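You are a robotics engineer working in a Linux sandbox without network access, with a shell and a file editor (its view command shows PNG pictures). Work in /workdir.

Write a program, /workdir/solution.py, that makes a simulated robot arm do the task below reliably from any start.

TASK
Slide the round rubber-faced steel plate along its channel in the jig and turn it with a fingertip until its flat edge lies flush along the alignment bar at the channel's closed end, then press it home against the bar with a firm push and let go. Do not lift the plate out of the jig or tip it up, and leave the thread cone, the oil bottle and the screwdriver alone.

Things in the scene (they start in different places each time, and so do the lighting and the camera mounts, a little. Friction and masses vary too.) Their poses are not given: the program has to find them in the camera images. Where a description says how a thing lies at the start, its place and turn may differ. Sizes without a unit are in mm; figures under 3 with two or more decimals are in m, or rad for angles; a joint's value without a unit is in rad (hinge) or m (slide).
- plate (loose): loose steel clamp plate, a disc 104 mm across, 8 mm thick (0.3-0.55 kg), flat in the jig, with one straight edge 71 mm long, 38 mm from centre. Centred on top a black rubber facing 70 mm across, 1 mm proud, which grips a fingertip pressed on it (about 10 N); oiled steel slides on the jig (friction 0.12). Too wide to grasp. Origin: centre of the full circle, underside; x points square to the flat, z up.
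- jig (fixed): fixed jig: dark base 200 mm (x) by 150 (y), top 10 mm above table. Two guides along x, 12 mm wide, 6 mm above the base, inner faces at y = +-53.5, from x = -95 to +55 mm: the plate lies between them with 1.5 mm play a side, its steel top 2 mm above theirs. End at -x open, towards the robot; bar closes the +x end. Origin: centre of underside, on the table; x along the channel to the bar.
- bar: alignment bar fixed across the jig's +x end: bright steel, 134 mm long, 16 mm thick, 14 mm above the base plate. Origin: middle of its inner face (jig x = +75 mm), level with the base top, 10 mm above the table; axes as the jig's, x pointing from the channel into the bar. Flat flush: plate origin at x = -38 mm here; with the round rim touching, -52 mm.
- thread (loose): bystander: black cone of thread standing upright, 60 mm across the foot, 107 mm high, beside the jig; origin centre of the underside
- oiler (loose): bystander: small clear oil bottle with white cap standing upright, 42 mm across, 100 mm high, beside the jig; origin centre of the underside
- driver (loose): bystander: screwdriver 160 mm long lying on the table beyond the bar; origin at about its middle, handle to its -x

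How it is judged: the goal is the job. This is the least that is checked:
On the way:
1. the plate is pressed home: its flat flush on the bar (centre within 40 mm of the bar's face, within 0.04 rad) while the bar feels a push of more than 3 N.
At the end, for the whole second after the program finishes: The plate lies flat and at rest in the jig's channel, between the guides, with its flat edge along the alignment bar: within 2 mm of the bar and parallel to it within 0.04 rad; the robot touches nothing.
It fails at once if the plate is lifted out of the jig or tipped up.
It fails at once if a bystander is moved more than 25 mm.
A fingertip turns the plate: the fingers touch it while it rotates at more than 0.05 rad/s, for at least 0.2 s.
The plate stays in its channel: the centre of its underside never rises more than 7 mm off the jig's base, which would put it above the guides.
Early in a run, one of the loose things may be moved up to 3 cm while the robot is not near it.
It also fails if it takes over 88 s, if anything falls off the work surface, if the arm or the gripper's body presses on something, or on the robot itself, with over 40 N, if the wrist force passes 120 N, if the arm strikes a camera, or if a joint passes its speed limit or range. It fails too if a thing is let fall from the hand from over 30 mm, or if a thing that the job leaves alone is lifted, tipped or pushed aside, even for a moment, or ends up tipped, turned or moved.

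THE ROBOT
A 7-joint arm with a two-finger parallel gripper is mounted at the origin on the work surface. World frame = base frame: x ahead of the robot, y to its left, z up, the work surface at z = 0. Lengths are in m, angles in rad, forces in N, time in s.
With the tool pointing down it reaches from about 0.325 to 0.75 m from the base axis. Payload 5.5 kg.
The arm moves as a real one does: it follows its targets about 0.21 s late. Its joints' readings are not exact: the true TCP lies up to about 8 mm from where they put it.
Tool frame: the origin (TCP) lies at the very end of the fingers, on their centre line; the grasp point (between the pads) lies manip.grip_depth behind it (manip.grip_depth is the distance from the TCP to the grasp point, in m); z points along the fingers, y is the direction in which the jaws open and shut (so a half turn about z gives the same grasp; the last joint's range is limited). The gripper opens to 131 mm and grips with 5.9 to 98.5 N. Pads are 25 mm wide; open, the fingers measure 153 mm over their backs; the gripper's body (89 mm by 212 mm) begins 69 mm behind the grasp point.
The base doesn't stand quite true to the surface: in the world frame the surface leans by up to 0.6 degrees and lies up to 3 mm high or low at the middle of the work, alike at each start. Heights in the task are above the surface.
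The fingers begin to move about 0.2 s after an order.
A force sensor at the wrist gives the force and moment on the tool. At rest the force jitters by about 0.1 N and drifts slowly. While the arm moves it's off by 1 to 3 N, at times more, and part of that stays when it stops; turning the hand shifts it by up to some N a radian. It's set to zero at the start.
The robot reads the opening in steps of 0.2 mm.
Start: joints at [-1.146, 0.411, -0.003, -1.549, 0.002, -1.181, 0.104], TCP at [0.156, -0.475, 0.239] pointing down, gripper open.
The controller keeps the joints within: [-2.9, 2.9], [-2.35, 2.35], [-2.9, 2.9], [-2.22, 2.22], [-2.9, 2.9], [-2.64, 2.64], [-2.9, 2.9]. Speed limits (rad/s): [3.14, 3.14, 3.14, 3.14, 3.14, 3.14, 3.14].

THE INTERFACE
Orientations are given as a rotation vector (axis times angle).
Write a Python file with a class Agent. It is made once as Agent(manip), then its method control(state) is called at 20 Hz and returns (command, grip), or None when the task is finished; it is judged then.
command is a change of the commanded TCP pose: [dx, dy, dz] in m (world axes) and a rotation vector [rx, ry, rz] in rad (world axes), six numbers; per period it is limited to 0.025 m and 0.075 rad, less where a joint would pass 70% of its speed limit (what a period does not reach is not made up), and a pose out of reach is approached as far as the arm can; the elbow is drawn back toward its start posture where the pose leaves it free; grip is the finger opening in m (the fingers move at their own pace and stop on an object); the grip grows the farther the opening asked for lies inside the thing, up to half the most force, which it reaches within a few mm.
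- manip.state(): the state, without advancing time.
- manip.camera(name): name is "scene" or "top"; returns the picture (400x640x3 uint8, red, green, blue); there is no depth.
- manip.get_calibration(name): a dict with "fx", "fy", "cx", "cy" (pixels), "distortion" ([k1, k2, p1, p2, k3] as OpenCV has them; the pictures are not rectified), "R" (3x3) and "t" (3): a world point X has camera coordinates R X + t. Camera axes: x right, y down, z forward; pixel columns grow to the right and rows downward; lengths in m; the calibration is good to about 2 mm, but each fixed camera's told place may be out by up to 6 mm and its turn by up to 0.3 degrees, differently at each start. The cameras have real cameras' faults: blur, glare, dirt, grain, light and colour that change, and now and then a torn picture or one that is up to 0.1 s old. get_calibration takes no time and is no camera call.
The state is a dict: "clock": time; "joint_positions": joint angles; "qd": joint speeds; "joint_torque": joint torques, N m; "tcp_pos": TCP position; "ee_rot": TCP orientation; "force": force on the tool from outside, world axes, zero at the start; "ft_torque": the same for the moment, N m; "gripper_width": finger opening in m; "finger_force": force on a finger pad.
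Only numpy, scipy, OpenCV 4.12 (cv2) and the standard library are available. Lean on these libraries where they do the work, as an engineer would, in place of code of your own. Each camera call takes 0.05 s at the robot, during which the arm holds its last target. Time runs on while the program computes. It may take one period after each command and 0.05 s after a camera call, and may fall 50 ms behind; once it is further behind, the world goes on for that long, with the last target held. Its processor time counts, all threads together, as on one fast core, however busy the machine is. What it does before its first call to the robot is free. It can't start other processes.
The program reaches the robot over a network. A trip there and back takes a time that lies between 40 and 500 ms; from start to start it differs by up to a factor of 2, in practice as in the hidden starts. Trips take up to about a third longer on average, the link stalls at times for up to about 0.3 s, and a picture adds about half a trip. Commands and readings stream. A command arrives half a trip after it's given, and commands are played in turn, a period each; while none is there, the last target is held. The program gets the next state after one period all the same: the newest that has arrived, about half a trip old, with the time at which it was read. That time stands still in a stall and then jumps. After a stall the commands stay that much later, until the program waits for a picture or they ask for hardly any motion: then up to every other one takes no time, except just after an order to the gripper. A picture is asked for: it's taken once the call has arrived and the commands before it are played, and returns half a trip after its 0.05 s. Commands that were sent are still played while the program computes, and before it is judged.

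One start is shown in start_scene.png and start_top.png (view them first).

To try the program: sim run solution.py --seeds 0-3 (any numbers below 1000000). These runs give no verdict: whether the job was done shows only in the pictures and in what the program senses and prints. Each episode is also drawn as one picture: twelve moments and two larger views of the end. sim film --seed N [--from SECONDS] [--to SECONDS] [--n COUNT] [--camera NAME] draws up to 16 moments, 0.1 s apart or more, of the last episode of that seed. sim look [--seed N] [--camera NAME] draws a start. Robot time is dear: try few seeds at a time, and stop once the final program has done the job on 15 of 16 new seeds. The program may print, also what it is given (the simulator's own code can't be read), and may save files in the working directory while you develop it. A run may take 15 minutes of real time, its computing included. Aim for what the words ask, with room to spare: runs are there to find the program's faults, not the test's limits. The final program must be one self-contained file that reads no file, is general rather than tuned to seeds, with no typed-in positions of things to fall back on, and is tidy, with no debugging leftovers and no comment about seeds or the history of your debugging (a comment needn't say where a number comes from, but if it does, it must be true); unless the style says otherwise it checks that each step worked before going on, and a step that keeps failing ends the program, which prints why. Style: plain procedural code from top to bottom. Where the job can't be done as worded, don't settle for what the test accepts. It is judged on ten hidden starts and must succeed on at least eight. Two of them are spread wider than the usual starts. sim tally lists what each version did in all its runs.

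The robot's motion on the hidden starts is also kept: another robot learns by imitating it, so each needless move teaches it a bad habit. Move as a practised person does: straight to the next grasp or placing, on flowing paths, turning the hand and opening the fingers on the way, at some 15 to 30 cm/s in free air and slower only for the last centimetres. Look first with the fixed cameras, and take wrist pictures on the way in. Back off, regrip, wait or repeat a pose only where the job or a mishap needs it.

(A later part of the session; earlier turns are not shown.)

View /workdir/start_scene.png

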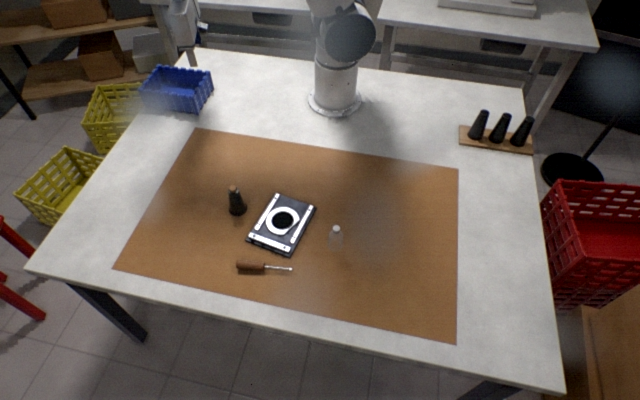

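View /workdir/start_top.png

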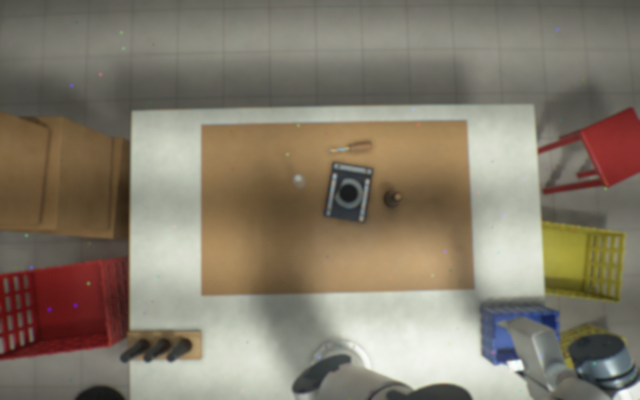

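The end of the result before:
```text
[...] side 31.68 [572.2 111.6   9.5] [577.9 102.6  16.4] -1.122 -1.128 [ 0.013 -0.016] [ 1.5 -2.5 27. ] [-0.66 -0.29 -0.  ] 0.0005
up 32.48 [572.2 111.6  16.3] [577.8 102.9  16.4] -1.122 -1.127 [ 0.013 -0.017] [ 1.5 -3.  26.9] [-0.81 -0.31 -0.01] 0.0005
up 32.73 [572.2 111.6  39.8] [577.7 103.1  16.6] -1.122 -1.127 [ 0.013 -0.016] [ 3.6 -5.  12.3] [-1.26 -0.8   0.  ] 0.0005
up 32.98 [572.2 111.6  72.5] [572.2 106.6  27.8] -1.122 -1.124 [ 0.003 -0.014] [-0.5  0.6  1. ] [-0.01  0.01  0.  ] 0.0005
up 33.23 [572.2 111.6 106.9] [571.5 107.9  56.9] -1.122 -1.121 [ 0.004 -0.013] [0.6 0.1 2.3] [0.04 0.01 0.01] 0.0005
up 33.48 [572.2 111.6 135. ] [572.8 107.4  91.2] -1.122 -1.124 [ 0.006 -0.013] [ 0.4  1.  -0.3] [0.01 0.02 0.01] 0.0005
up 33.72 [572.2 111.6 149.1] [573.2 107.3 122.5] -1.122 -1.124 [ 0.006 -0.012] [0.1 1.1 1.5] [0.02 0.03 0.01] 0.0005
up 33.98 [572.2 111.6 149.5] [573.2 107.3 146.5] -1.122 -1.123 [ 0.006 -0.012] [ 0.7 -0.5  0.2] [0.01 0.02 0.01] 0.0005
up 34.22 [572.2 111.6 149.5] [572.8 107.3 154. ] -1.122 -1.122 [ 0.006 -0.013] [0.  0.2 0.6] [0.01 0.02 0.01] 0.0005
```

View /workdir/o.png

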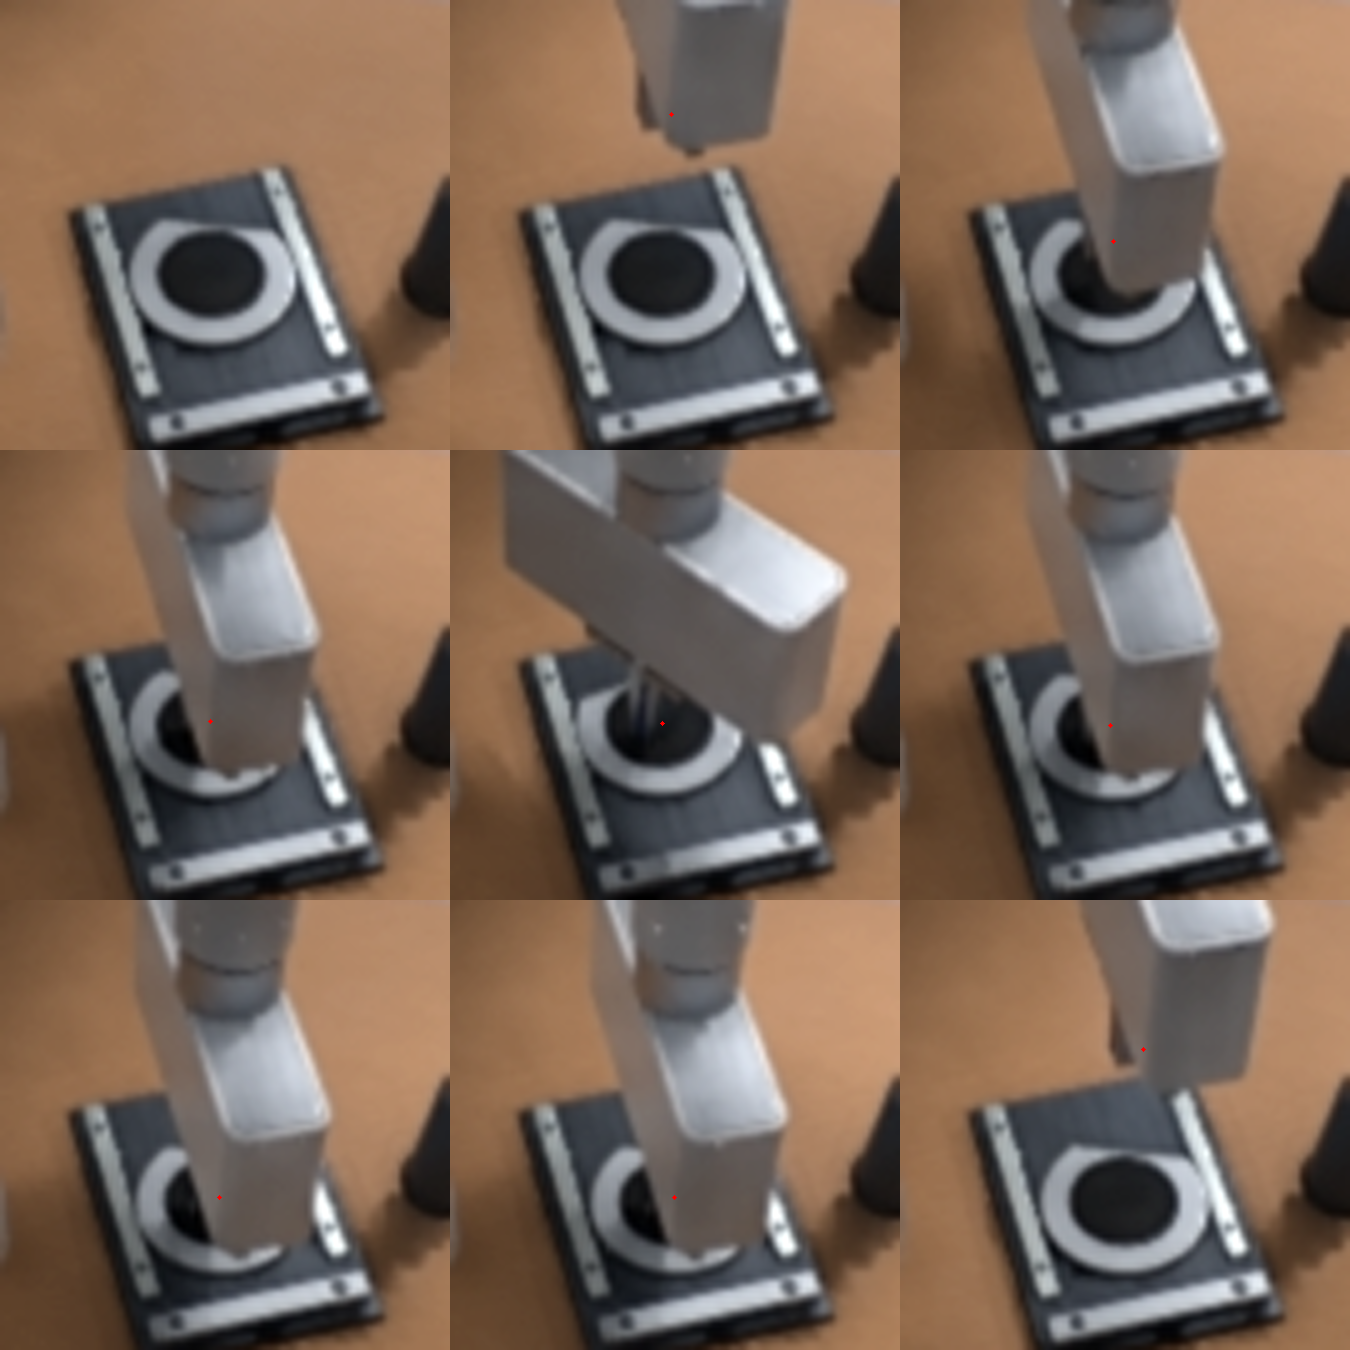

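```bash
cd /workdir; cat > solution.py <<'E'
"""Turn the clamp plate in its jig with the closed fingertip and press its flat home on the bar.

The fixed cameras find the jig, the plate and the two tall bystanders. The fingertip is pressed
on the middle of the rubber, the wrist turns the plate while the arm slides it up the channel,
and a last push through the rubber squares the flat on the bar. A picture checks the result.

Units are m, rad, N and s. A jig pose is (x, y, yaw) in the world; a plate pose is
(x, y, angle of the flat's normal) in the jig's frame.
"""
from types import SimpleNamespace

import cv2
import numpy as np
from scipy.optimize import least_squares
from scipy.spatial.transform import Rotation

# The things
RUBBER_Z = 0.019
RIM_ON_BAR_X = 0.023            # plate centre with the round rim on the bar
HOME_X = 0.037                  # plate centre with the flat on the bar
TOP_RADIUS = 0.015              # of the cone and the bottle, at the height of the gripper's body

# The robot
PERIOD = 0.05
START_TARGET = (0.156, -0.475, 0.239)   # the arm's commanded TCP at the start
BODY_HALF = np.array([0.0445, 0.106])
BODY_ABOVE_TCP = 0.08
WRIST_RANGE = 2.55              # hand yaw either side of the arm's bearing

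# The motion
AIR_SPEED = 0.25
AIR_TURN_RATE = 0.9
PLATE_TURN_RATE = 0.7
TOUCH_SPEED = 0.008
PUSH_SPEED = 0.015
HEIGHT_DOUBT = 0.011            # of the rubber, in the arm's readings
LOOK_HEIGHT = 0.15
LOOK_SETBACK = 0.05
STIFFNESS = 10e3                # of the arm pressing down
PRESS_FORCE = 14.0
PUSH_FORCE = 7.0
ATTEMPTS = 3


class Failure(Exception):
    """A step that cannot be completed."""


# ---------------------------------------------------------------- geometry

def rot2(angle):
    return np.array([[np.cos(angle), -np.sin(angle)], [np.sin(angle), np.cos(angle)]])


def wrap(angle):
    return (angle + np.pi) % (2 * np.pi) - np.pi


def to_world(pose, xy):
    return np.asarray(xy) @ rot2(pose[2]).T + pose[:2]


def to_local(pose, xy):
    return (np.asarray(xy) - pose[:2]) @ rot2(pose[2])


def depth_in_box(x, y, x0, x1, y0, y1):
    return np.minimum(np.minimum(x - x0, x1 - x), np.minimum(y - y0, y1 - y))


def ease(u):
    u = np.clip(u, 0.0, 1.0)
    return u * u * (3 - 2 * u)


# ---------------------------------------------------------------- cameras

def intrinsics(cal):
    return np.array([[cal["fx"], 0, cal["cx"]], [0, cal["fy"], cal["cy"]], [0, 0, 1]])


def project(cal, xy, z):
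    """Pixels of the world points xy (..., 2) at height z."""
    points = np.concatenate([xy, np.broadcast_to(z, xy.shape[:-1])[..., None]], -1)
    pixels, _ = cv2.projectPoints(points.reshape(-1, 3), cv2.Rodrigues(cal["R"])[0], cal["t"],
                                  intrinsics(cal), cal["distortion"])
    return pixels.reshape(xy.shape).astype(np.float32)


def plan_view(image, cal, grid, z):
    """The image resampled on a grid of world points at height z."""
    return cv2.remap(image, project(cal, grid, z), None, cv2.INTER_LINEAR,
                     borderMode=cv2.BORDER_REPLICATE)


def make_grid(xs, ys):
    return np.dstack(np.meshgrid(xs, ys, indexing="ij"))


def box_mask(view, pose, half, heights):
    """Pixels covered by an upright box centred on the pose."""
    corners = to_world(pose, np.array([[1, 1], [1, -1], [-1, -1], [-1, 1]]) * half)
    pixels = np.vstack([project(view.cal, corners, z) for z in heights])
    mask = np.zeros(view.image.shape[:2], np.uint8)
    cv2.fillConvexPoly(mask, cv2.convexHull(np.round(pixels).astype(np.int32)), 1)
    return mask > 0


def take_view(arm, name):
    """A picture, with its calibration and the pixels that the hand may hide."""
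    view = SimpleNamespace(image=arm.manip.camera(name), cal=arm.manip.get_calibration(name))
    hand, z = np.r_[arm.pos[:2], arm.yaw], arm.pos[2]
    view.hidden = (box_mask(view, hand, BODY_HALF + 0.01, (z + BODY_ABOVE_TCP - 0.01, z + 0.4))
                   | box_mask(view, hand, (0.03, 0.03), (z - 0.01, z + BODY_ABOVE_TCP)))
    return view


# ---------------------------------------------------------------- finding the jig and the plate

def band_pass(image, fine, coarse):
    image = image.astype(np.float32)
    return cv2.GaussianBlur(image, (0, 0), fine) - cv2.GaussianBlur(image, (0, 0), coarse)


def search_jig(views):
    """Rough jig pose: the best match of its dark base and bright rails in all the views."""
    cell, half = 0.005, 23
    grid = make_grid(np.arange(0.2, 0.92, cell), np.arange(-0.5, 0.5, cell))
    maps = [band_pass(np.sqrt(plan_view(v.image, v.cal, grid, 0.016).mean(2)), 0.8, 3)
            for v in views]
    offsets = make_grid(*[np.arange(-half, half + 1) * cell] * 2)
    best_score, best_pose = -np.inf, None
    for yaw in np.arange(-1.3, 1.31, 0.1):
        x, y = np.moveaxis(offsets @ rot2(yaw), -1, 0)
        parts = ((-0.7, (-0.1, 0.1, -1, 0.075)), (1.0, (-0.095, 0.055, 0.0535, 0.0655)),
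                 (1.0, (0.075, 0.091, -1, 0.067)), (0.25, (-0.08, 0.06, -1, 0.05)))
        template = sum(shade * np.tanh(depth_in_box(x, abs(y), *box) / 0.004)
                       for shade, box in parts)
        template = band_pass(template, 0.8, 3)
        score = sum(cv2.matchTemplate(m, template, cv2.TM_CCOEFF_NORMED) for m in maps)
        i, j = np.unravel_index(score.argmax(), score.shape)
        if score[i, j] > best_score:
            best_score, best_pose = score[i, j], np.r_[grid[i + half, j + half], yaw]
    return best_pose


def jig_pixels(view, jig):
    """One row per visible pixel round the jig: its ray's foot and slope, and its brightness."""
    rows, cols = np.nonzero(box_mask(view, jig, (0.111, 0.085), (0.008,)) & ~view.hidden)
    if len(rows) < 500:
        raise Failure("the jig is out of sight")
    cal = view.cal
    normal = cv2.undistortPoints(np.c_[cols, rows][:, None].astype(float), intrinsics(cal),
                                 cal["distortion"])[:, 0]
    rays = np.c_[normal, np.ones(len(rows))] @ cal["R"]
    eye = -cal["R"].T @ cal["t"]
    slope = rays[:, :2] / rays[:, 2:]
    return np.c_[eye[:2] - slope * eye[2], slope, view.image[rows, cols].mean(1)]


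def model_error(model, pixels):
    """Brightness error of a drawing of jig and plate, each face given its best-fitting shade.

    The model is the jig pose, the plate pose and the blur of the edges.
    """
    jig, (px, py, angle), blur = model[:3], model[3:6], model[6]
    foot, slope = to_local(jig, pixels[:, :2]).T.copy(), (pixels[:, 2:4] @ rot2(jig[2])).T.copy()

    def box(z, *limits):
        return depth_in_box(*(foot + z * slope), *limits)

    def disc(z, radius):
        x, y = foot + z * slope - [[px], [py]]
        return np.minimum(radius - np.sqrt(x * x + y * y),
                          0.038 - x * np.cos(angle) - y * np.sin(angle))

    base, bar = (-0.1, 0.1, -0.075, 0.075), (0.075, 0.091, -0.067, 0.067)
    base_top, bar_top, plate_top = box(0.01, *base), box(0.024, *bar), disc(0.018, 0.052)
    faces = np.tanh(np.array([
        base_top, np.maximum(base_top, box(0.0, *base)),
        bar_top, np.maximum(bar_top, box(0.01, *bar)),
        plate_top, np.maximum(plate_top, disc(0.01, 0.052)), disc(RUBBER_Z, 0.035),
        box(0.016, -0.095, 0.055, 0.0535, 0.0655), box(0.016, -0.095, 0.055, -0.0655, -0.0535),
    ]) / blur)
    basis = np.vstack([faces, np.ones(len(pixels)), 10 * foot, 10 * foot * faces[0]])
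    shades = np.linalg.solve(basis @ basis.T + 0.01 * np.eye(len(basis)), basis @ pixels[:, 4])
    return shades @ basis - pixels[:, 4]


def refine(model, pixels, count):
    """Least-squares fit of the model's first few numbers."""
    scale = np.eye(7)[:count] * [0.002, 0.002, 0.02, 0.002, 0.002, 0.05, 0.0005]
    fit = least_squares(lambda u: model_error(model + u @ scale, pixels), np.zeros(count),
                        max_nfev=8, xtol=1e-2, ftol=2e-3)
    return model + fit.x @ scale


def best_along(model, pixels, index, values):
    """The model with one of its numbers set to the best of the given values."""
    trials = np.tile(model, (len(values), 1))
    trials[:, index] = values
    return min(trials, key=lambda trial: np.sum(model_error(trial, pixels) ** 2))


def fit_view(view, rough_jig):
    """Jig pose and plate pose in one view, and whether the drawing explains the picture."""
    pixels = jig_pixels(view, rough_jig)
    model = np.r_[rough_jig, 0.0, 0.0, 0.0, 0.005]
    model = best_along(model, pixels[::3], 3, np.arange(-0.08, 0.041, 0.01))
    model = refine(model, pixels[::3], 5)
    model[6] = 0.004
    model = best_along(model, pixels[::2], 5, np.arange(-np.pi, np.pi, np.pi / 8))
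    model = refine(model, pixels, 7)
    misfit = model_error(model, pixels).std() / pixels[:, 4].std()
    return SimpleNamespace(jig=model[:3], plate=np.r_[model[3:5], wrap(model[5])], misfit=misfit,
                           good=misfit < 0.5 and abs(model[4]) < 0.02)


def same_plate(a, b):
    return np.linalg.norm(a[:2] - b[:2]) < 0.006 and abs(wrap(a[2] - b[2])) < 0.25


# ---------------------------------------------------------------- finding the bystanders

def bystander_scores(view, grid, cell):
    """How much each grid point looks like the foot of the black cone, and of the white cap."""
    def contrast(channel):
        return np.log((channel + 10.0) / (cv2.medianBlur(channel, 41) + 10.0)).astype(np.float32)

    def disc_mean(image, z, radius):
        size = 2 * round(radius / cell) + 1
        disc = cv2.getStructuringElement(cv2.MORPH_ELLIPSE, (size, size))
        return cv2.filter2D(plan_view(image, view.cal, grid, z), -1, disc / disc.sum())

    dark = np.clip(-contrast(view.image[..., 0].copy()), 0, 1) * ~view.hidden
    white = contrast(view.image[..., 2].copy()) * ~view.hidden
    cone = np.mean([disc_mean(dark, z, radius)
                    for z, radius in ((0.005, 0.03), (0.05, 0.022), (0.09, 0.015))], 0)
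    cap = disc_mean(white, 0.094, 0.009) - disc_mean(white, 0.094, 0.024)
    return np.array([cone, cap])


def find_bystanders(views, jigs, earlier=None):
    """Places of the cone and the bottle in the jig's frame, near their earlier ones if given."""
    cell = 0.004
    grid = make_grid(np.arange(-0.2, 0.16, cell), np.arange(-0.28, 0.28, cell))
    scores = np.min([bystander_scores(view, to_world(jig, grid), cell)
                     for view, jig in zip(views, jigs)], 0)
    scores[:, abs(grid[..., 1]) < 0.095] = 0
    places = []
    for k, (score, least) in enumerate(zip(scores, (0.25, 0.08))):
        if earlier is not None:
            score[np.linalg.norm(grid - earlier[k], axis=-1) > 0.042] = 0
        if score.max() > least:
            places.append(grid.reshape(-1, 2)[score.argmax()])
        elif earlier is not None:
            places.append(earlier[k])
        else:
            return None
    return np.array(places)


# ---------------------------------------------------------------- looking

def survey(arm):
    """Find everything with both cameras, before the arm gets in their way."""
    for _ in range(4):
        views = [take_view(arm, "scene"), take_view(arm, "top")]
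        rough = search_jig(views)
        side, top = (fit_view(view, rough) for view in views)
        if not (side.good and top.good and same_plate(side.plate, top.plate)
                and np.linalg.norm(side.jig[:2] - top.jig[:2]) < 0.025):
            continue
        bystanders = find_bystanders(views, [side.jig, top.jig])
        if bystanders is not None:
            return SimpleNamespace(jig=0.4 * side.jig + 0.6 * top.jig, jig_from_side=side.jig,
                                   plate=side.plate, bystanders=bystanders)
    raise Failure("the two cameras do not agree on the jig, the plate and the bystanders")


def look_again(arm, world, expected):
    """Update the plate and the bystanders. A surprise has to show in a second picture too."""
    for _ in range(4):
        view = take_view(arm, "scene")
        fit = fit_view(view, world.jig_from_side)
        if not fit.good or np.linalg.norm(fit.jig[:2] - world.jig_from_side[:2]) > 0.004:
            continue
        if same_plate(fit.plate, expected):
            world.plate = fit.plate
            return view
        expected = fit.plate
    raise Failure("the scene camera gives no steady view of the plate")


# ---------------------------------------------------------------- planning the turn

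def clearance(world, xs, yaws):
    """Least gap from the gripper's body to a bystander, for each row of hand yaws along xs."""
    yaws = yaws[..., None] - world.jig[2]
    dx, dy = world.bystanders[:, 0] - xs[:, None], world.bystanders[:, 1]
    in_hand = np.stack([dx * np.cos(yaws) + dy * np.sin(yaws),
                        dy * np.cos(yaws) - dx * np.sin(yaws)], -1)
    gaps = np.linalg.norm(np.maximum(abs(in_hand) - BODY_HALF, 0), axis=-1)
    return gaps.min((1, 2)) - TOP_RADIUS


def plan_turn(arm, world):
    """Choose the hand's first yaw, the number of strokes and how far to slide while turning.

    One stroke is preferred; more are used when the body would sweep too near a bystander.
    """
    x_start, angle = world.plate[0], world.plate[2]
    centre = to_world(world.jig, world.plate[:2])
    bearing = np.arctan2(centre[1], centre[0])
    first_yaws = arm.yaw + np.arange(-60, 61) * 0.08
    x_near = max(x_start, RIM_ON_BAR_X - 0.012) if abs(angle) > 0.3 else x_start
    u = np.linspace(0, 1, 24)
    options = []
    for turn in (-angle, -angle + np.copysign(2 * np.pi, angle)):
        for strokes in (1, 2, 3):
            for x_end in (x_near, x_start):
                turning = np.r_[np.tile(u, strokes), np.ones(4)] * turn / strokes
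                xs = np.r_[np.linspace(x_start, x_end, strokes * len(u)),
                           np.linspace(x_end, HOME_X + 0.01, 4)]
                yaws = first_yaws[:, None] + turning
                gap = clearance(world, xs, yaws)
                cost = (abs(turn) + 0.2 * abs(first_yaws - arm.yaw) + 2.0 * strokes
                        + 5 * (x_near - x_end) + 30 * np.maximum(0.04 - gap, 0)
                        + 300 * np.maximum(0.02 - gap, 0))
                cost[abs(yaws - bearing).max(1) > WRIST_RANGE] = np.inf
                k = cost.argmin()
                options.append(SimpleNamespace(cost=cost[k], gap=gap[k], yaw=first_yaws[k],
                                               turn=turn, strokes=strokes, x_end=x_end))
    plan = min(options, key=lambda option: option.cost)
    if plan.gap < 0.005:
        raise Failure("the gripper has no room between the bystanders")
    return plan


# ---------------------------------------------------------------- moving

def step(arm, pos, yaw):
    """Command the next pose of the closed, downward hand and wait one period."""
    command = np.r_[pos - arm.pos, 0.0, 0.0, yaw - arm.yaw]
    arm.pos, arm.yaw = np.array(pos), yaw
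    arm.state = yield command, 0.0


def fractions(duration):
    return np.linspace(0, 1, int(np.ceil(duration / PERIOD)) + 1)[1:]


def fly(arm, goal, yaw, via=None):
    """Move through free air, on a curve bent towards the via point if one is given."""
    start, start_yaw = arm.pos, arm.yaw
    via = (start + goal) / 2 if via is None else via
    length = np.linalg.norm(via - start) + np.linalg.norm(goal - via)
    duration = max(length / AIR_SPEED, 2.4 * np.sqrt(min(length, 0.2)),
                   abs(yaw - start_yaw) / AIR_TURN_RATE, PERIOD)
    for u in ease(fractions(duration)):
        pos = (1 - u) ** 2 * start + 2 * u * (1 - u) * via + u ** 2 * goal
        yield from step(arm, pos, start_yaw + u * (yaw - start_yaw))


def look_pose(xy):
    """A place above and behind xy from which the hand hides little of the jig."""
    return np.r_[xy * (1 - LOOK_SETBACK / np.linalg.norm(xy)), LOOK_HEIGHT]


def contact_force(arm):
    return arm.state["force"] - arm.force_zero


def touch_down(arm):
    """Lower the fingertip until it feels the rubber, and press on it."""
    recent = []
    while True:
        recent.append(arm.state["force"])
        arm.force_zero = np.median(recent[-20:], axis=0)
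        if contact_force(arm)[2] > 3.5:
            break
        if arm.pos[2] < RUBBER_Z - HEIGHT_DOUBT - 0.008:
            raise Failure("the fingertip found no plate under it")
        yield from step(arm, arm.pos - [0, 0, TOUCH_SPEED * PERIOD], arm.yaw)
    arm.rubber_z = arm.state["tcp_pos"][2]
    if arm.rubber_z > RUBBER_Z + HEIGHT_DOUBT + 0.003:
        raise Failure("the fingertip met something above the plate")
    pressed = np.r_[arm.pos[:2], arm.rubber_z - PRESS_FORCE / STIFFNESS]
    for _ in range(5):
        yield from step(arm, pressed, arm.yaw)


def step_pressing(arm, xy, yaw):
    """One period of motion on the plate, with the height trimmed to keep the pressure."""
    excess = np.clip(contact_force(arm)[2] - PRESS_FORCE, -15, 15)
    yield from step(arm, np.r_[xy, arm.pos[2] + 1.0 * PERIOD * excess / STIFFNESS], yaw)


def turn_and_slide(arm, shift, turn):
    """Turn the plate with the wrist while sliding it along."""
    start, start_yaw = arm.pos[:2], arm.yaw
    duration = max(abs(turn) / PLATE_TURN_RATE, np.linalg.norm(shift) / 0.03, PERIOD)
    for u in ease(fractions(duration)):
        yield from step_pressing(arm, start + u * shift, start_yaw + u * turn)


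def push_home(arm, world):
    """Slide on until the bar pushes back firmly; returns whether it did."""
    along = rot2(world.jig[2])[:, 0]
    firm = 0
    while firm < 8 and to_local(world.jig, arm.pos[:2])[0] < HOME_X + 0.035:
        firm += -contact_force(arm)[:2] @ along > PUSH_FORCE
        speed = 0.2 * PUSH_SPEED if firm else PUSH_SPEED
        yield from step_pressing(arm, arm.pos[:2] + along * speed * PERIOD, arm.yaw)
    return firm > 0


def work_plate(arm, world, plan):
    """Land on the rubber, turn, push home and lift off; returns whether the push was felt."""
    centre = to_world(world.jig, world.plate[:2])
    shift = to_world(world.jig, [plan.x_end, 0.0]) - centre
    yield from fly(arm, np.r_[centre, RUBBER_Z + HEIGHT_DOUBT], plan.yaw,
                   via=np.r_[centre, 0.6 * LOOK_HEIGHT])
    for stroke in range(plan.strokes):
        if stroke:
            yield from fly(arm, np.r_[arm.pos[:2], arm.rubber_z + 0.004], arm.yaw)
            yield from fly(arm, arm.pos, plan.yaw)
        yield from touch_down(arm)
        yield from turn_and_slide(arm, shift / plan.strokes, plan.turn / plan.strokes)
    pushed = yield from push_home(arm, world)
    yield from fly(arm, look_pose(arm.pos[:2]), arm.yaw, via=np.r_[arm.pos[:2], 0.6 * LOOK_HEIGHT])
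    return pushed


# ---------------------------------------------------------------- the job

def do_job(manip):
    state = yield
    heading = Rotation.from_rotvec(state["ee_rot"]).apply([1, 0, 0])
    arm = SimpleNamespace(manip=manip, state=state, pos=np.array(START_TARGET),
                          yaw=np.arctan2(heading[1], heading[0]))

    world = survey(arm)
    plan = plan_turn(arm, world)
    yield from fly(arm, look_pose(to_world(world.jig, world.plate[:2])), plan.yaw)

    # Something may have been moved while the arm was far away.
    view = look_again(arm, world, world.plate)
    world.bystanders = find_bystanders([view], [world.jig_from_side], world.bystanders)

    for _ in range(ATTEMPTS):
        pushed = yield from work_plate(arm, world, plan_turn(arm, world))
        look_again(arm, world, np.array([HOME_X, 0.0, 0.0]))
        gap, skew = HOME_X - world.plate[0], world.plate[2]
        print(f"push felt: {pushed}; seen gap {1000 * gap:.1f} mm, skew {skew:.3f} rad")
        if pushed and gap < 0.003 and abs(skew) < 0.08:
            return
    raise Failure("the flat would not seat on the bar")


class Agent:
    def __init__(self, manip):
        cv2.setNumThreads(1)
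        self.job = do_job(manip)
        next(self.job)

    def control(self, state):
        try:
            return self.job.send(state)
        except StopIteration:
            print("done: the plate is home")
        except Failure as reason:
            print(f"stopped: {reason}")
        return None
E
cat > rec.py <<'E'

import pickle, time, sys
np.set_printoptions(precision=4,suppress=True,linewidth=170)
REC=dict(log=[],views=[],ev=[]); TAG=['']
def _w(name,show):
    f=globals()[name]
    def g(*a,**k):
        r=f(*a,**k); show(a,r); return r
    globals()[name]=g
_w('take_view',lambda a,r:REC['views'].append((a[1],r,a[0].manip.state())))
_w('fit_view',lambda a,r:print('  fit',r.jig,r.plate,round(r.misfit,2)))
_w('find_bystanders',lambda a,r:print('  by',None if r is None else r.ravel()))
_w('plan_turn',lambda a,r:(print('  plan',{k:round(float(v),3) for k,v in vars(r).items()}),REC.update(jig=a[1].jig)))
for n in ('fly','touch_down','turn_and_slide','push_home'): _w(n,lambda a,r,n=n:TAG.__setitem__(0,n))
_w('step',lambda a,r:REC['log'].append((a[0].state,np.array(a[1]),a[2],TAG[0],getattr(a[0],'force_zero',np.zeros(3)))))
_A=Agent
class Agent(_A):
    def control(s,st):
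        r=_A.control(s,st)
        if r is None:
            n='data/r%d.pkl'%(time.time()*1000%1e8); print(n); pickle.dump(REC,open(n,'wb'))
        return r
E
cat > off.py <<'E'
import pickle,glob,time,numpy as np,cv2,solution as S
from types import SimpleNamespace as N
np.set_printoptions(precision=4,suppress=True,linewidth=170); cv2.setNumThreads(1)
for f in sorted(glob.glob('data/p*.pkl')):
    d=pickle.load(open(f,'rb'))
    for k in (0,3):
        m=N(camera=lambda n:d['im'][n][k],get_calibration=lambda n:d['cal'][n])
        arm=N(manip=m,pos=np.array(S.START_TARGET),yaw=-1.253)
        t=time.process_time(); w=S.survey(arm); p=S.plan_turn(arm,w); t=time.process_time()-t
        b=S.find_bystanders([S.take_view(arm,'scene')],[w.jig_from_side],w.bystanders)
        print(w.jig,w.plate,w.bystanders.ravel(),b.ravel(),round(t,2),[round(float(v),3) for v in vars(p).values()])
E
OMP_NUM_THREADS=1 python3 off.py
```

```text
[ 0.6151 -0.1081 -0.409 ] [-0.0082  0.0004  1.3683] [-0.012 -0.152 -0.02   0.176] [ 0.008 -0.148 -0.02   0.172] 0.16 [3.368, 0.052, -1.253, -1.368, 1.0, 0.011]
[ 0.6152 -0.1081 -0.4083] [-0.0081  0.0004  1.3677] [-0.012 -0.152 -0.02   0.176] [ 0.008 -0.148 -0.02   0.172] 0.16 [3.368, 0.052, -1.253, -1.368, 1.0, 0.011]
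[0.4855 0.0023 0.0825] [-0.031   0.0001  1.7372] [ 0.02   0.136  0.    -0.164] [ 0.044  0.148 -0.008 -0.164] 0.15 [5.753, 0.042, -1.173, -1.737, 2.0, 0.011]
[0.4855 0.0023 0.0826] [-0.031   0.0001  1.7393] [ 0.02   0.136  0.    -0.164] [ 0.044  0.148 -0.008 -0.164] 0.15 [5.755, 0.042, -1.173, -1.739, 2.0, 0.011]
[ 0.6133 -0.0497 -0.4864] [ 0.0005  0.001  -2.2232] [ 0.036 -0.176  0.012  0.188] [ 0.052 -0.18   0.004  0.184] 0.16 [4.223, 0.049, -1.253, 2.223, 1.0, 0.011]
[ 0.6132 -0.0497 -0.4856] [ 0.0005  0.0009 -2.2261] [ 0.036 -0.176  0.012  0.188] [ 0.052 -0.18   0.008  0.184] 0.16 [4.226, 0.049, -1.253, 2.226, 1.0, 0.011]
[0.5758 0.1058 0.4492] [-0.0205 -0.0004  2.7625] [ 0.012  0.128 -0.016 -0.156] [ 0.024  0.136 -0.016 -0.152] 0.16 [8.226, 0.022, -2.133, 3.521, 2.0, 0.011]
[0.5758 0.1058 0.449 ] [-0.0205 -0.0004  2.7603] [ 0.012  0.128 -0.012 -0.156] [ 0.024  0.136 -0.016 -0.152] 0.15 [8.228, 0.022, -2.133, 3.523, 2.0, 0.011]
[ 0.4876  0.1471 -0.2183] [-0.0341 -0.0003  1.3969] [ 0.012 -0.164 -0.044  0.192] [ 0.008 -0.144 -0.052  0.188] 0.15 [3.493, 0.067, -0.773, -1.397, 1.0, 0.011]
[ 0.4875  0.1471 -0.2184] [-0.034  -0.0003  1.397 ] [ 0.012 -0.164 -0.044  0.192] [ 0.008 -0.144 -0.052  0.188] 0.15 [3.493, 0.066, -0.773, -1.397, 1.0, 0.011]
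[ 0.5129  0.0029 -0.4194] [-0.0089  0.0009  1.7929] [ 0.032  0.152 -0.008 -0.156] [ 0.06   0.18  -0.008 -0.16 ] 0.16 [4.319, 0.026, -0.693, -1.793, 1.0, 0.011]
[ 0.5129  0.0029 -0.4194] [-0.009   0.0009  1.7932] [ 0.032  0.152 -0.008 -0.156] [ 0.06   0.18  -0.008 -0.16 ] 0.16 [4.319, 0.026, -0.693, -1.793, 1.0, 0.011]
[ 0.5688  0.0073 -0.1211] [0.0096 0.0006 2.4412] [-0.048 -0.14   0.024  0.152] [-0.04  -0.14   0.02   0.148] 0.15 [5.232, 0.022, -0.053, -2.441, 1.0, 0.011]
[ 0.5688  0.0074 -0.1206] [0.0097 0.0006 2.4406] [-0.044 -0.14   0.024  0.152] [-0.04  -0.14   0.02   0.148] 0.15 [5.275, 0.02, -0.053, -2.441, 1.0, 0.011]
[ 0.4649  0.0237 -0.2736] [-0.0235 -0.0001 -1.8629] [ 0.028  0.156 -0.02  -0.172] [ 0.056  0.172 -0.024 -0.172] 0.16 [4.119, 0.042, 0.027, 1.863, 1.0, 0.011]
[ 0.4648  0.0237 -0.2733] [-0.0235 -0.0001 -1.8632] [ 0.032  0.156 -0.02  -0.172] [ 0.056  0.172 -0.024 -0.172] 0.16 [4.103, 0.04, -0.053, 1.863, 1.0, 0.011]
```

```bash
cd /workdir; cat > v4.py <<'E'
import pickle,glob,time,numpy as np,cv2,solution as S
from types import SimpleNamespace as N
np.set_printoptions(precision=3,suppress=True,linewidth=170)
cols=[]
for f in sorted(glob.glob('data/p*.pkl')):
    d=pickle.load(open(f,'rb'))
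    m=N(camera=lambda n:d['im'][n][0],get_calibration=lambda n:d['cal'][n])
    arm=N(manip=m,pos=np.array(S.START_TARGET),yaw=-1.253)
    V=[S.take_view(arm,n) for n in('scene','top')]; r=S.search_jig(V); J=[S.fit_view(v,r).jig for v in V]
    B=S.find_bystanders(V,J); col=[]; out=[B.ravel()]
    for v,j in zip(V,J):
        b=S.find_bystanders([v],[j],B); out.append((b-B).ravel()*1000)
        g=S.make_grid(np.arange(-.2,.16,.004),np.arange(-.28,.28,.004)); sc=S.bystander_scores(v,S.to_world(j,g),.004)
        out.append(np.array([sc[k][np.linalg.norm(g-b[k],axis=-1)<.002].max() for k in(0,1)]))
        for k in(0,1):
            c=S.to_world(j,b[k]); u,w=S.project(v.cal,c[None],.05)[0].astype(int)
            im=cv2.resize(v.image[w-20:w+20,u-20:u+20],None,fx=5,fy=5,interpolation=cv2.INTER_CUBIC)
            for z,rad in (((0,.03),(.107,.012)),((0,.021),(.1,.01)))[k]:
                a=np.linspace(0,6.28,16); 
                for q in (S.project(v.cal,c+rad*np.c_[np.cos(a),np.sin(a)],z)-[u-20,w-20]+.5)*5: cv2.circle(im,tuple(q.astype(int)),1,(0,255,0),-1)
            col.append(im)
    print(*out); cols.append(np.vstack(col))
cv2.imwrite('o.png',np.hstack(cols)[...,::-1])
E
python3 v4.py
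```

View /workdir/o.png

```text
[-0.012 -0.152 -0.02   0.176] [20.  4.  0. -4.] [0.858 0.652] [-4.  4.  0.  0.] [0.627 0.483]
[ 0.02   0.136  0.    -0.164] [24. 12. -8.  0.] [0.843 0.541] [-4. -4.  0.  0.] [0.547 0.43 ]
[ 0.036 -0.176  0.012  0.188] [16. -4. -8. -4.] [0.87  0.534] [-8.  0.  0.  0.] [0.593 0.245]
[ 0.012  0.128 -0.016 -0.156] [12.  8.  0.  4.] [0.885 0.511] [-4.  0.  0.  0.] [0.613 0.379]
[ 0.012 -0.164 -0.044  0.192] [-4. 20. -8. -4.] [0.865 0.541] [0. 0. 0. 0.] [0.493 0.394]
[ 0.032  0.152 -0.008 -0.156] [28. 28.  0. -4.] [0.836 0.488] [0. 0. 4. 0.] [0.338 0.452]
[-0.048 -0.14   0.024  0.152] [ 8.  0. -4. -4.] [0.869 0.657] [0. 0. 0. 0.] [0.428 0.47 ]
[ 0.028  0.156 -0.02  -0.172] [28. 16. -4.  0.] [0.842 0.74 ] [-4. -8.  0.  0.] [0.663 0.488]
```

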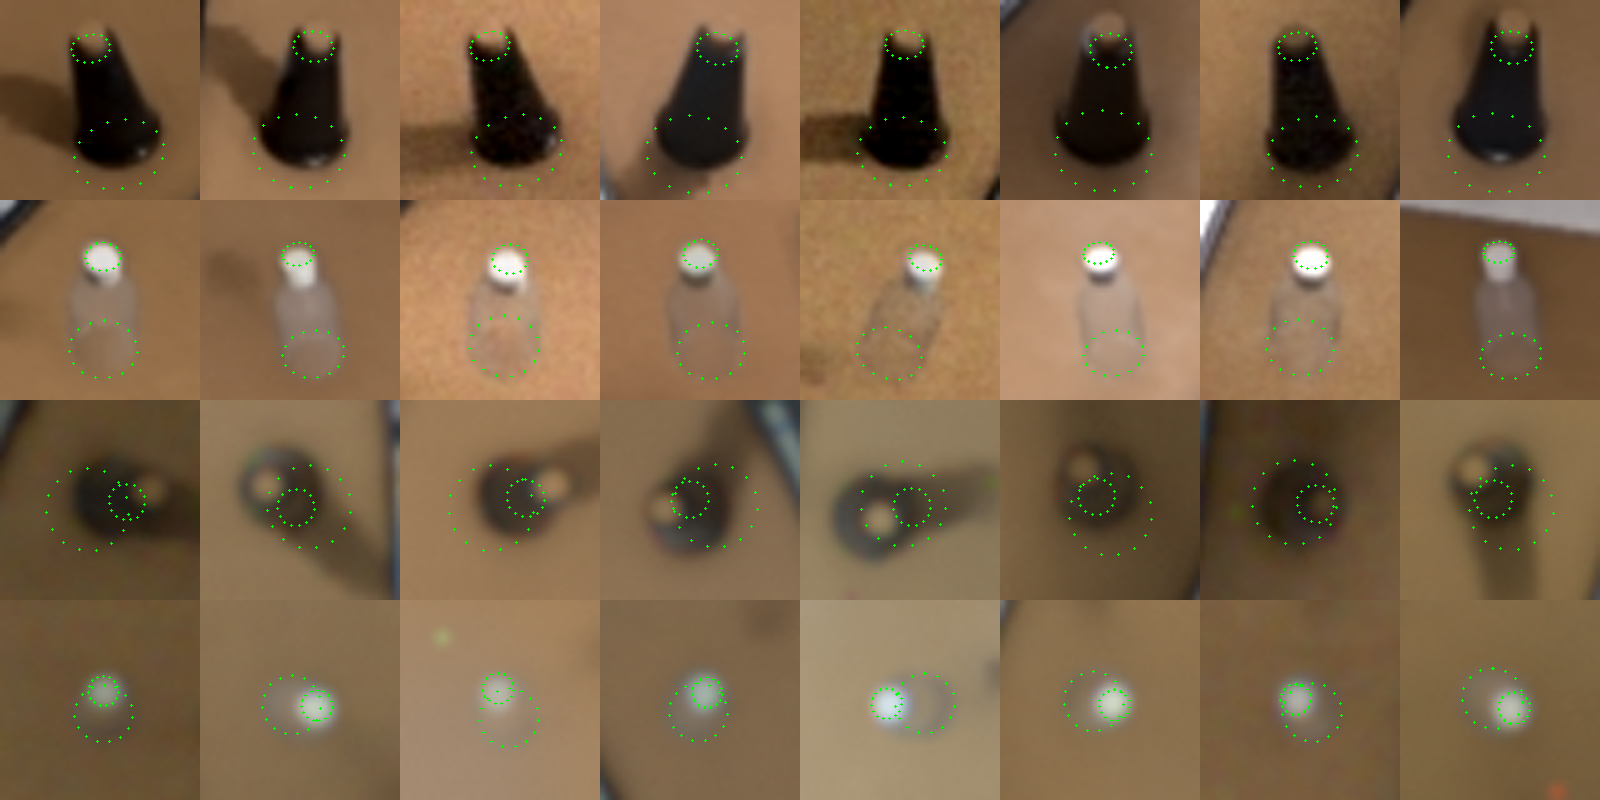

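```bash
cd /workdir; python3 - <<'E'
s=open('solution.py').read()
a=s.index("    dark = np.clip(-contrast"); b=s.index("    cap = disc_mean")
s=s[:a]+'''    dark = np.clip(-1.2 * contrast(view.image[..., 0].copy()), 0, 1) ** 2 * ~view.hidden
    white = contrast(view.image[..., 2].copy()) * ~view.hidden
    cone = (disc_mean(dark, 0.004, 0.028) - disc_mean(dark, 0.004, 0.044)
            + 0.25 * disc_mean(dark, 0.04, 0.02) + 0.25 * disc_mean(dark, 0.075, 0.016))
'''+s[b:]
s=s.replace("(0.25, 0.08)","(0.15, 0.08)")
s=s.replace("""        if bystanders is not None:
""","""        if bystanders is not None:
            bystanders = find_bystanders(views[:1], [side.jig], bystanders)
""")
open('solution.py','w').write(s)
E
python3 v4.py
```

View /workdir/o.png

```text
[-0.008 -0.152 -0.02   0.176] [ 8. -4.  0. -4.] [0.836 0.652] [-4.  0.  0.  0.] [0.668 0.483]
[ 0.02   0.14   0.    -0.164] [12.  8. -8.  0.] [0.864 0.541] [ 0. -4.  0.  0.] [0.512 0.43 ]
[ 0.036 -0.184  0.012  0.188] [ 8. -4. -8. -4.] [0.857 0.534] [-4.  4.  0.  0.] [0.638 0.245]
[ 0.012  0.132 -0.016 -0.156] [ 0. 12.  0.  4.] [0.87  0.511] [0. 0. 0. 0.] [0.647 0.379]
[ 0.008 -0.156 -0.044  0.192] [-8.  8. -8. -4.] [0.836 0.541] [0. 0. 0. 0.] [0.394 0.394]
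[ 0.036  0.156 -0.008 -0.156] [16. 16.  0. -4.] [0.849 0.488] [0. 0. 4. 0.] [0.205 0.452]
[-0.048 -0.14   0.024  0.152] [ 4. -4. -4. -4.] [0.882 0.657] [0. 0. 0. 0.] [0.318 0.47 ]
[ 0.028  0.16  -0.02  -0.172] [12.  8. -4.  0.] [0.859 0.74 ] [ 0. -8.  0.  0.] [0.688 0.488]
```

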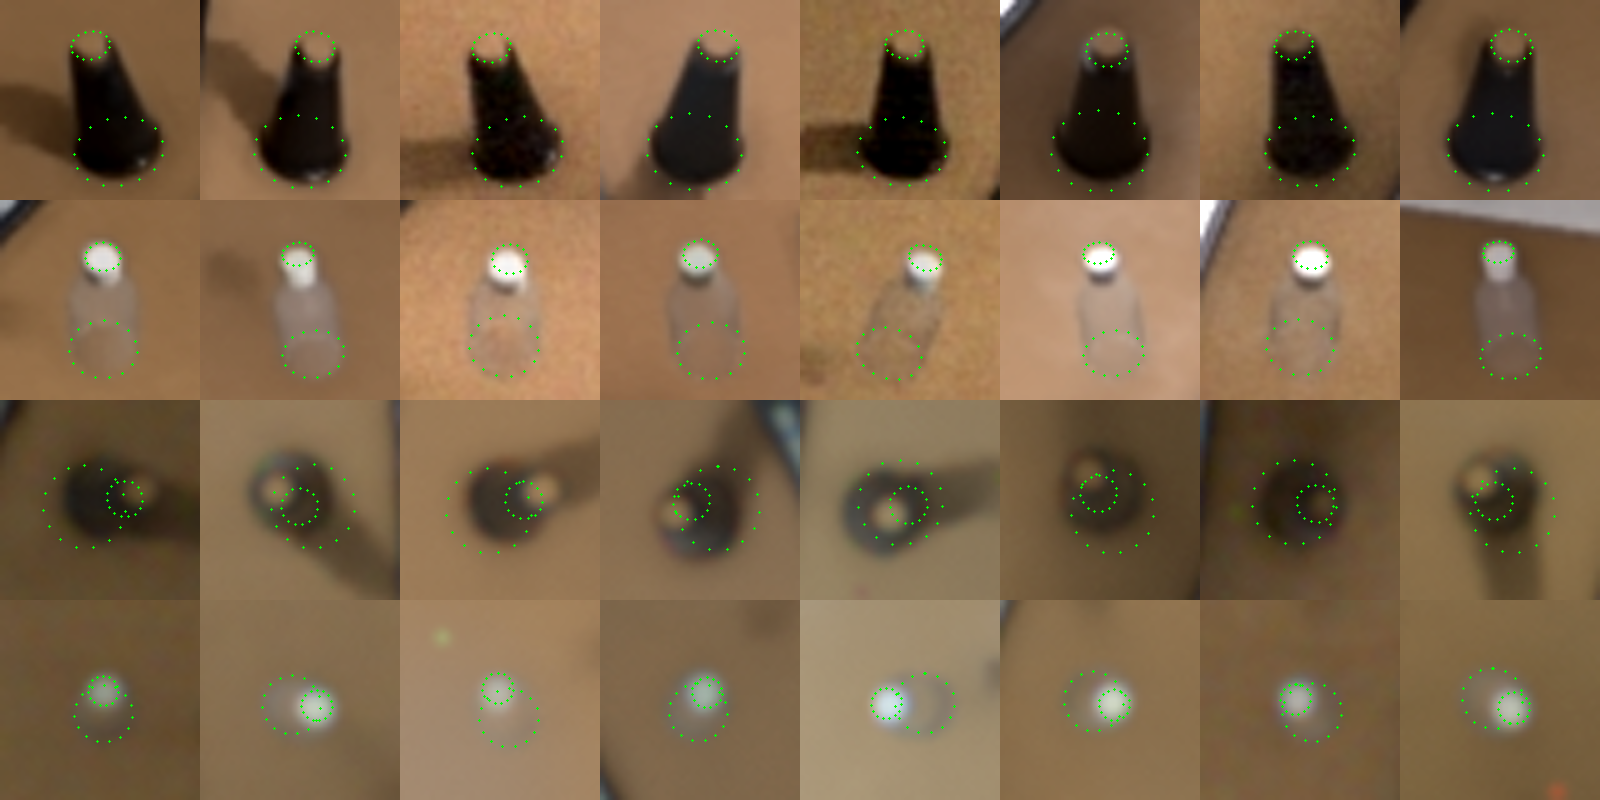

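```bash
cd /workdir; python3 - <<'E'
s=open('solution.py').read()
s=s.replace("""scores = np.min([bystander_scores(view, to_world(jig, grid), cell)
                     for""","""scores = np.mean([bystander_scores(view, to_world(jig, grid), cell)
                      for""").replace("(0.15, 0.08)","(0.3, 0.12)")
open('solution.py','w').write(s)
E
cat > lg.py <<'E'
import pickle,sys,numpy as np,solution as S
from scipy.spatial.transform import Rotation as Rot
np.set_printoptions(precision=4,suppress=True,linewidth=170)
d=pickle.load(open(sys.argv[1],'rb')); j=d['jig']; n=int(sys.argv[2]) if len(sys.argv)>2 else 4
for i,(st,p,y,tag,f0) in enumerate(d['log']):
    R=Rot.from_rotvec(st['ee_rot']).as_matrix(); f=st['force']-f0
    L=lambda p:(np.r_[S.to_local(j,p[:2]),p[2]]*1000).round(1)
    if i%n==0 and min(p[2],st['tcp_pos'][2])<.04: print(tag[:5],round(st['clock'],2),L(p),L(st['tcp_pos']),round(y,2),round(np.arctan2(R[1,0],R[0,0]),2),np.r_[f[:2]@S.rot2(j[2]),f[2]].round(1),st['ft_torque'].round(2))
E
cat solution.py rec.py > x.py; sim run x.py --seeds 0-2
```

```text
seed 0: ran (23.87 s, 0.27 s of it while the program computed)
  peaks (forces smoothed over 0.04 s; joint_speed as a share of its limit): {'wrist_N': 49.53, 'joint_speed': 0.3}
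  printed:
      fit [ 0.6064 -0.0499 -0.4851] [ 0.0005  0.001  -2.2232] 0.32
      fit [ 0.6179 -0.0496 -0.4873] [ 0.0004  0.001  -2.2461] 0.27
      by [ 0.044 -0.188  0.008  0.184]
      by [ 0.044 -0.188  0.004  0.184]
      plan {'cost': 4.223, 'gap': 0.054, 'yaw': -1.253, 'turn': 2.223, 'strokes': 1.0, 'x_end': 0.011}
      fit [ 0.6063 -0.0499 -0.4823] [ 0.0006  0.001  -2.2102] 0.31
      by [ 0.044 -0.192  0.004  0.184]
      plan {'cost': 4.21, 'gap': 0.054, 'yaw': -1.253, 'turn': 2.21, 'strokes': 1.0, 'x_end': 0.011}
      fit [ 0.6065 -0.05   -0.4804] [ 0.0213 -0.0017 -0.9903] 0.32
      fit [ 0.6063 -0.0499 -0.4818] [ 0.0215 -0.0017 -0.9802] 0.31
    push felt: True; seen gap 15.5 mm, skew -0.980 rad
      plan {'cost': 2.98, 'gap': 0.074, 'yaw': 0.957, 'turn': 0.98, 'strokes': 1.0, 'x_end': 0.021}
      fit [ 0.607  -0.0505 -0.4798] [ 0.0346 -0.0012  0.01  ] 0.32
    push felt: True; seen gap 2.4 mm, skew 0.010 rad
    done: the plate is home
    data/r19680962.pkl
seed 1: ran (23.03 s, 0.25 s of it while the program computed)
  peaks (forces smoothed over 0.04 s; joint_speed as a share of its limit): {'wrist_N': 38.5, 'joint_speed': 0.29}
  printed:
      fit [0.5812 0.1015 0.4487] [-0.0205 -0.0004  2.7625] 0.29
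      fit [0.5722 0.1087 0.4495] [-0.0219 -0.0001  2.7841] 0.25
      by [ 0.012  0.14  -0.016 -0.152]
      by [ 0.012  0.144 -0.016 -0.152]
      plan {'cost': 6.596, 'gap': 0.018, 'yaw': 0.827, 'turn': -2.762, 'strokes': 1.0, 'x_end': -0.021}
      fit [0.5812 0.1016 0.4485] [-0.0205 -0.0004  2.7551] 0.3
      by [ 0.012  0.144 -0.016 -0.152]
      plan {'cost': 6.166, 'gap': 0.018, 'yaw': 0.827, 'turn': -2.755, 'strokes': 1.0, 'x_end': -0.02}
      fit [0.5811 0.1015 0.4488] [-0.0084 -0.0015  0.0453] 0.29
      fit [0.5811 0.1015 0.4492] [-0.0084 -0.0014  0.0462] 0.3
    push felt: True; seen gap 45.4 mm, skew 0.046 rad
      plan {'cost': 2.11, 'gap': 0.047, 'yaw': -1.608, 'turn': -0.046, 'strokes': 1.0, 'x_end': -0.008}
      fit [0.5819 0.1018 0.4487] [ 0.0362 -0.0011 -0.0179] 0.28
    push felt: True; seen gap 0.8 mm, skew -0.018 rad
    done: the plate is home
    data/r19678420.pkl
seed 2: ran (19.23 s, 0.27 s of it while the program computed)
  peaks (forces smoothed over 0.04 s; joint_speed as a share of its limit): {'wrist_N': 56.95, 'joint_speed': 0.28}
  printed:
      fit [ 0.6131 -0.1036 -0.4026] [-0.0082  0.0004  1.3683] 0.3
      fit [ 0.6165 -0.1111 -0.4133] [-0.0081  0.0004  1.3423] 0.23
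      by [-0.004 -0.16  -0.02   0.172]
      by [ 0.    -0.156 -0.02   0.172]
      plan {'cost': 3.368, 'gap': 0.058, 'yaw': -1.253, 'turn': -1.368, 'strokes': 1.0, 'x_end': 0.011}
      fit [ 0.6131 -0.1035 -0.4026] [-0.0081  0.0004  1.3698] 0.29
      by [ 0.    -0.156 -0.02   0.172]
      plan {'cost': 3.37, 'gap': 0.058, 'yaw': -1.253, 'turn': -1.37, 'strokes': 1.0, 'x_end': 0.011}
      fit [ 0.6132 -0.1036 -0.4018] [0.0234 0.001  0.5761] 0.26
      fit [ 0.6132 -0.1036 -0.4015] [0.0234 0.001  0.5753] 0.26
    push felt: True; seen gap 13.6 mm, skew 0.575 rad
      plan {'cost': 2.671, 'gap': 0.053, 'yaw': -2.143, 'turn': -0.575, 'strokes': 1.0, 'x_end': 0.023}
      fit [ 0.6138 -0.1038 -0.4027] [ 0.0365  0.0011 -0.02  ] 0.27
    push felt: True; seen gap 0.5 mm, skew -0.020 rad
    done: the plate is home
    data/r19675845.pkl
seed 0 drawn, picture: /workdir/pics/film_12_0.png
seed 1 drawn, picture: /workdir/pics/film_12_1.png
seed 2 drawn, picture: /workdir/pics/film_12_2.png
3 run
```

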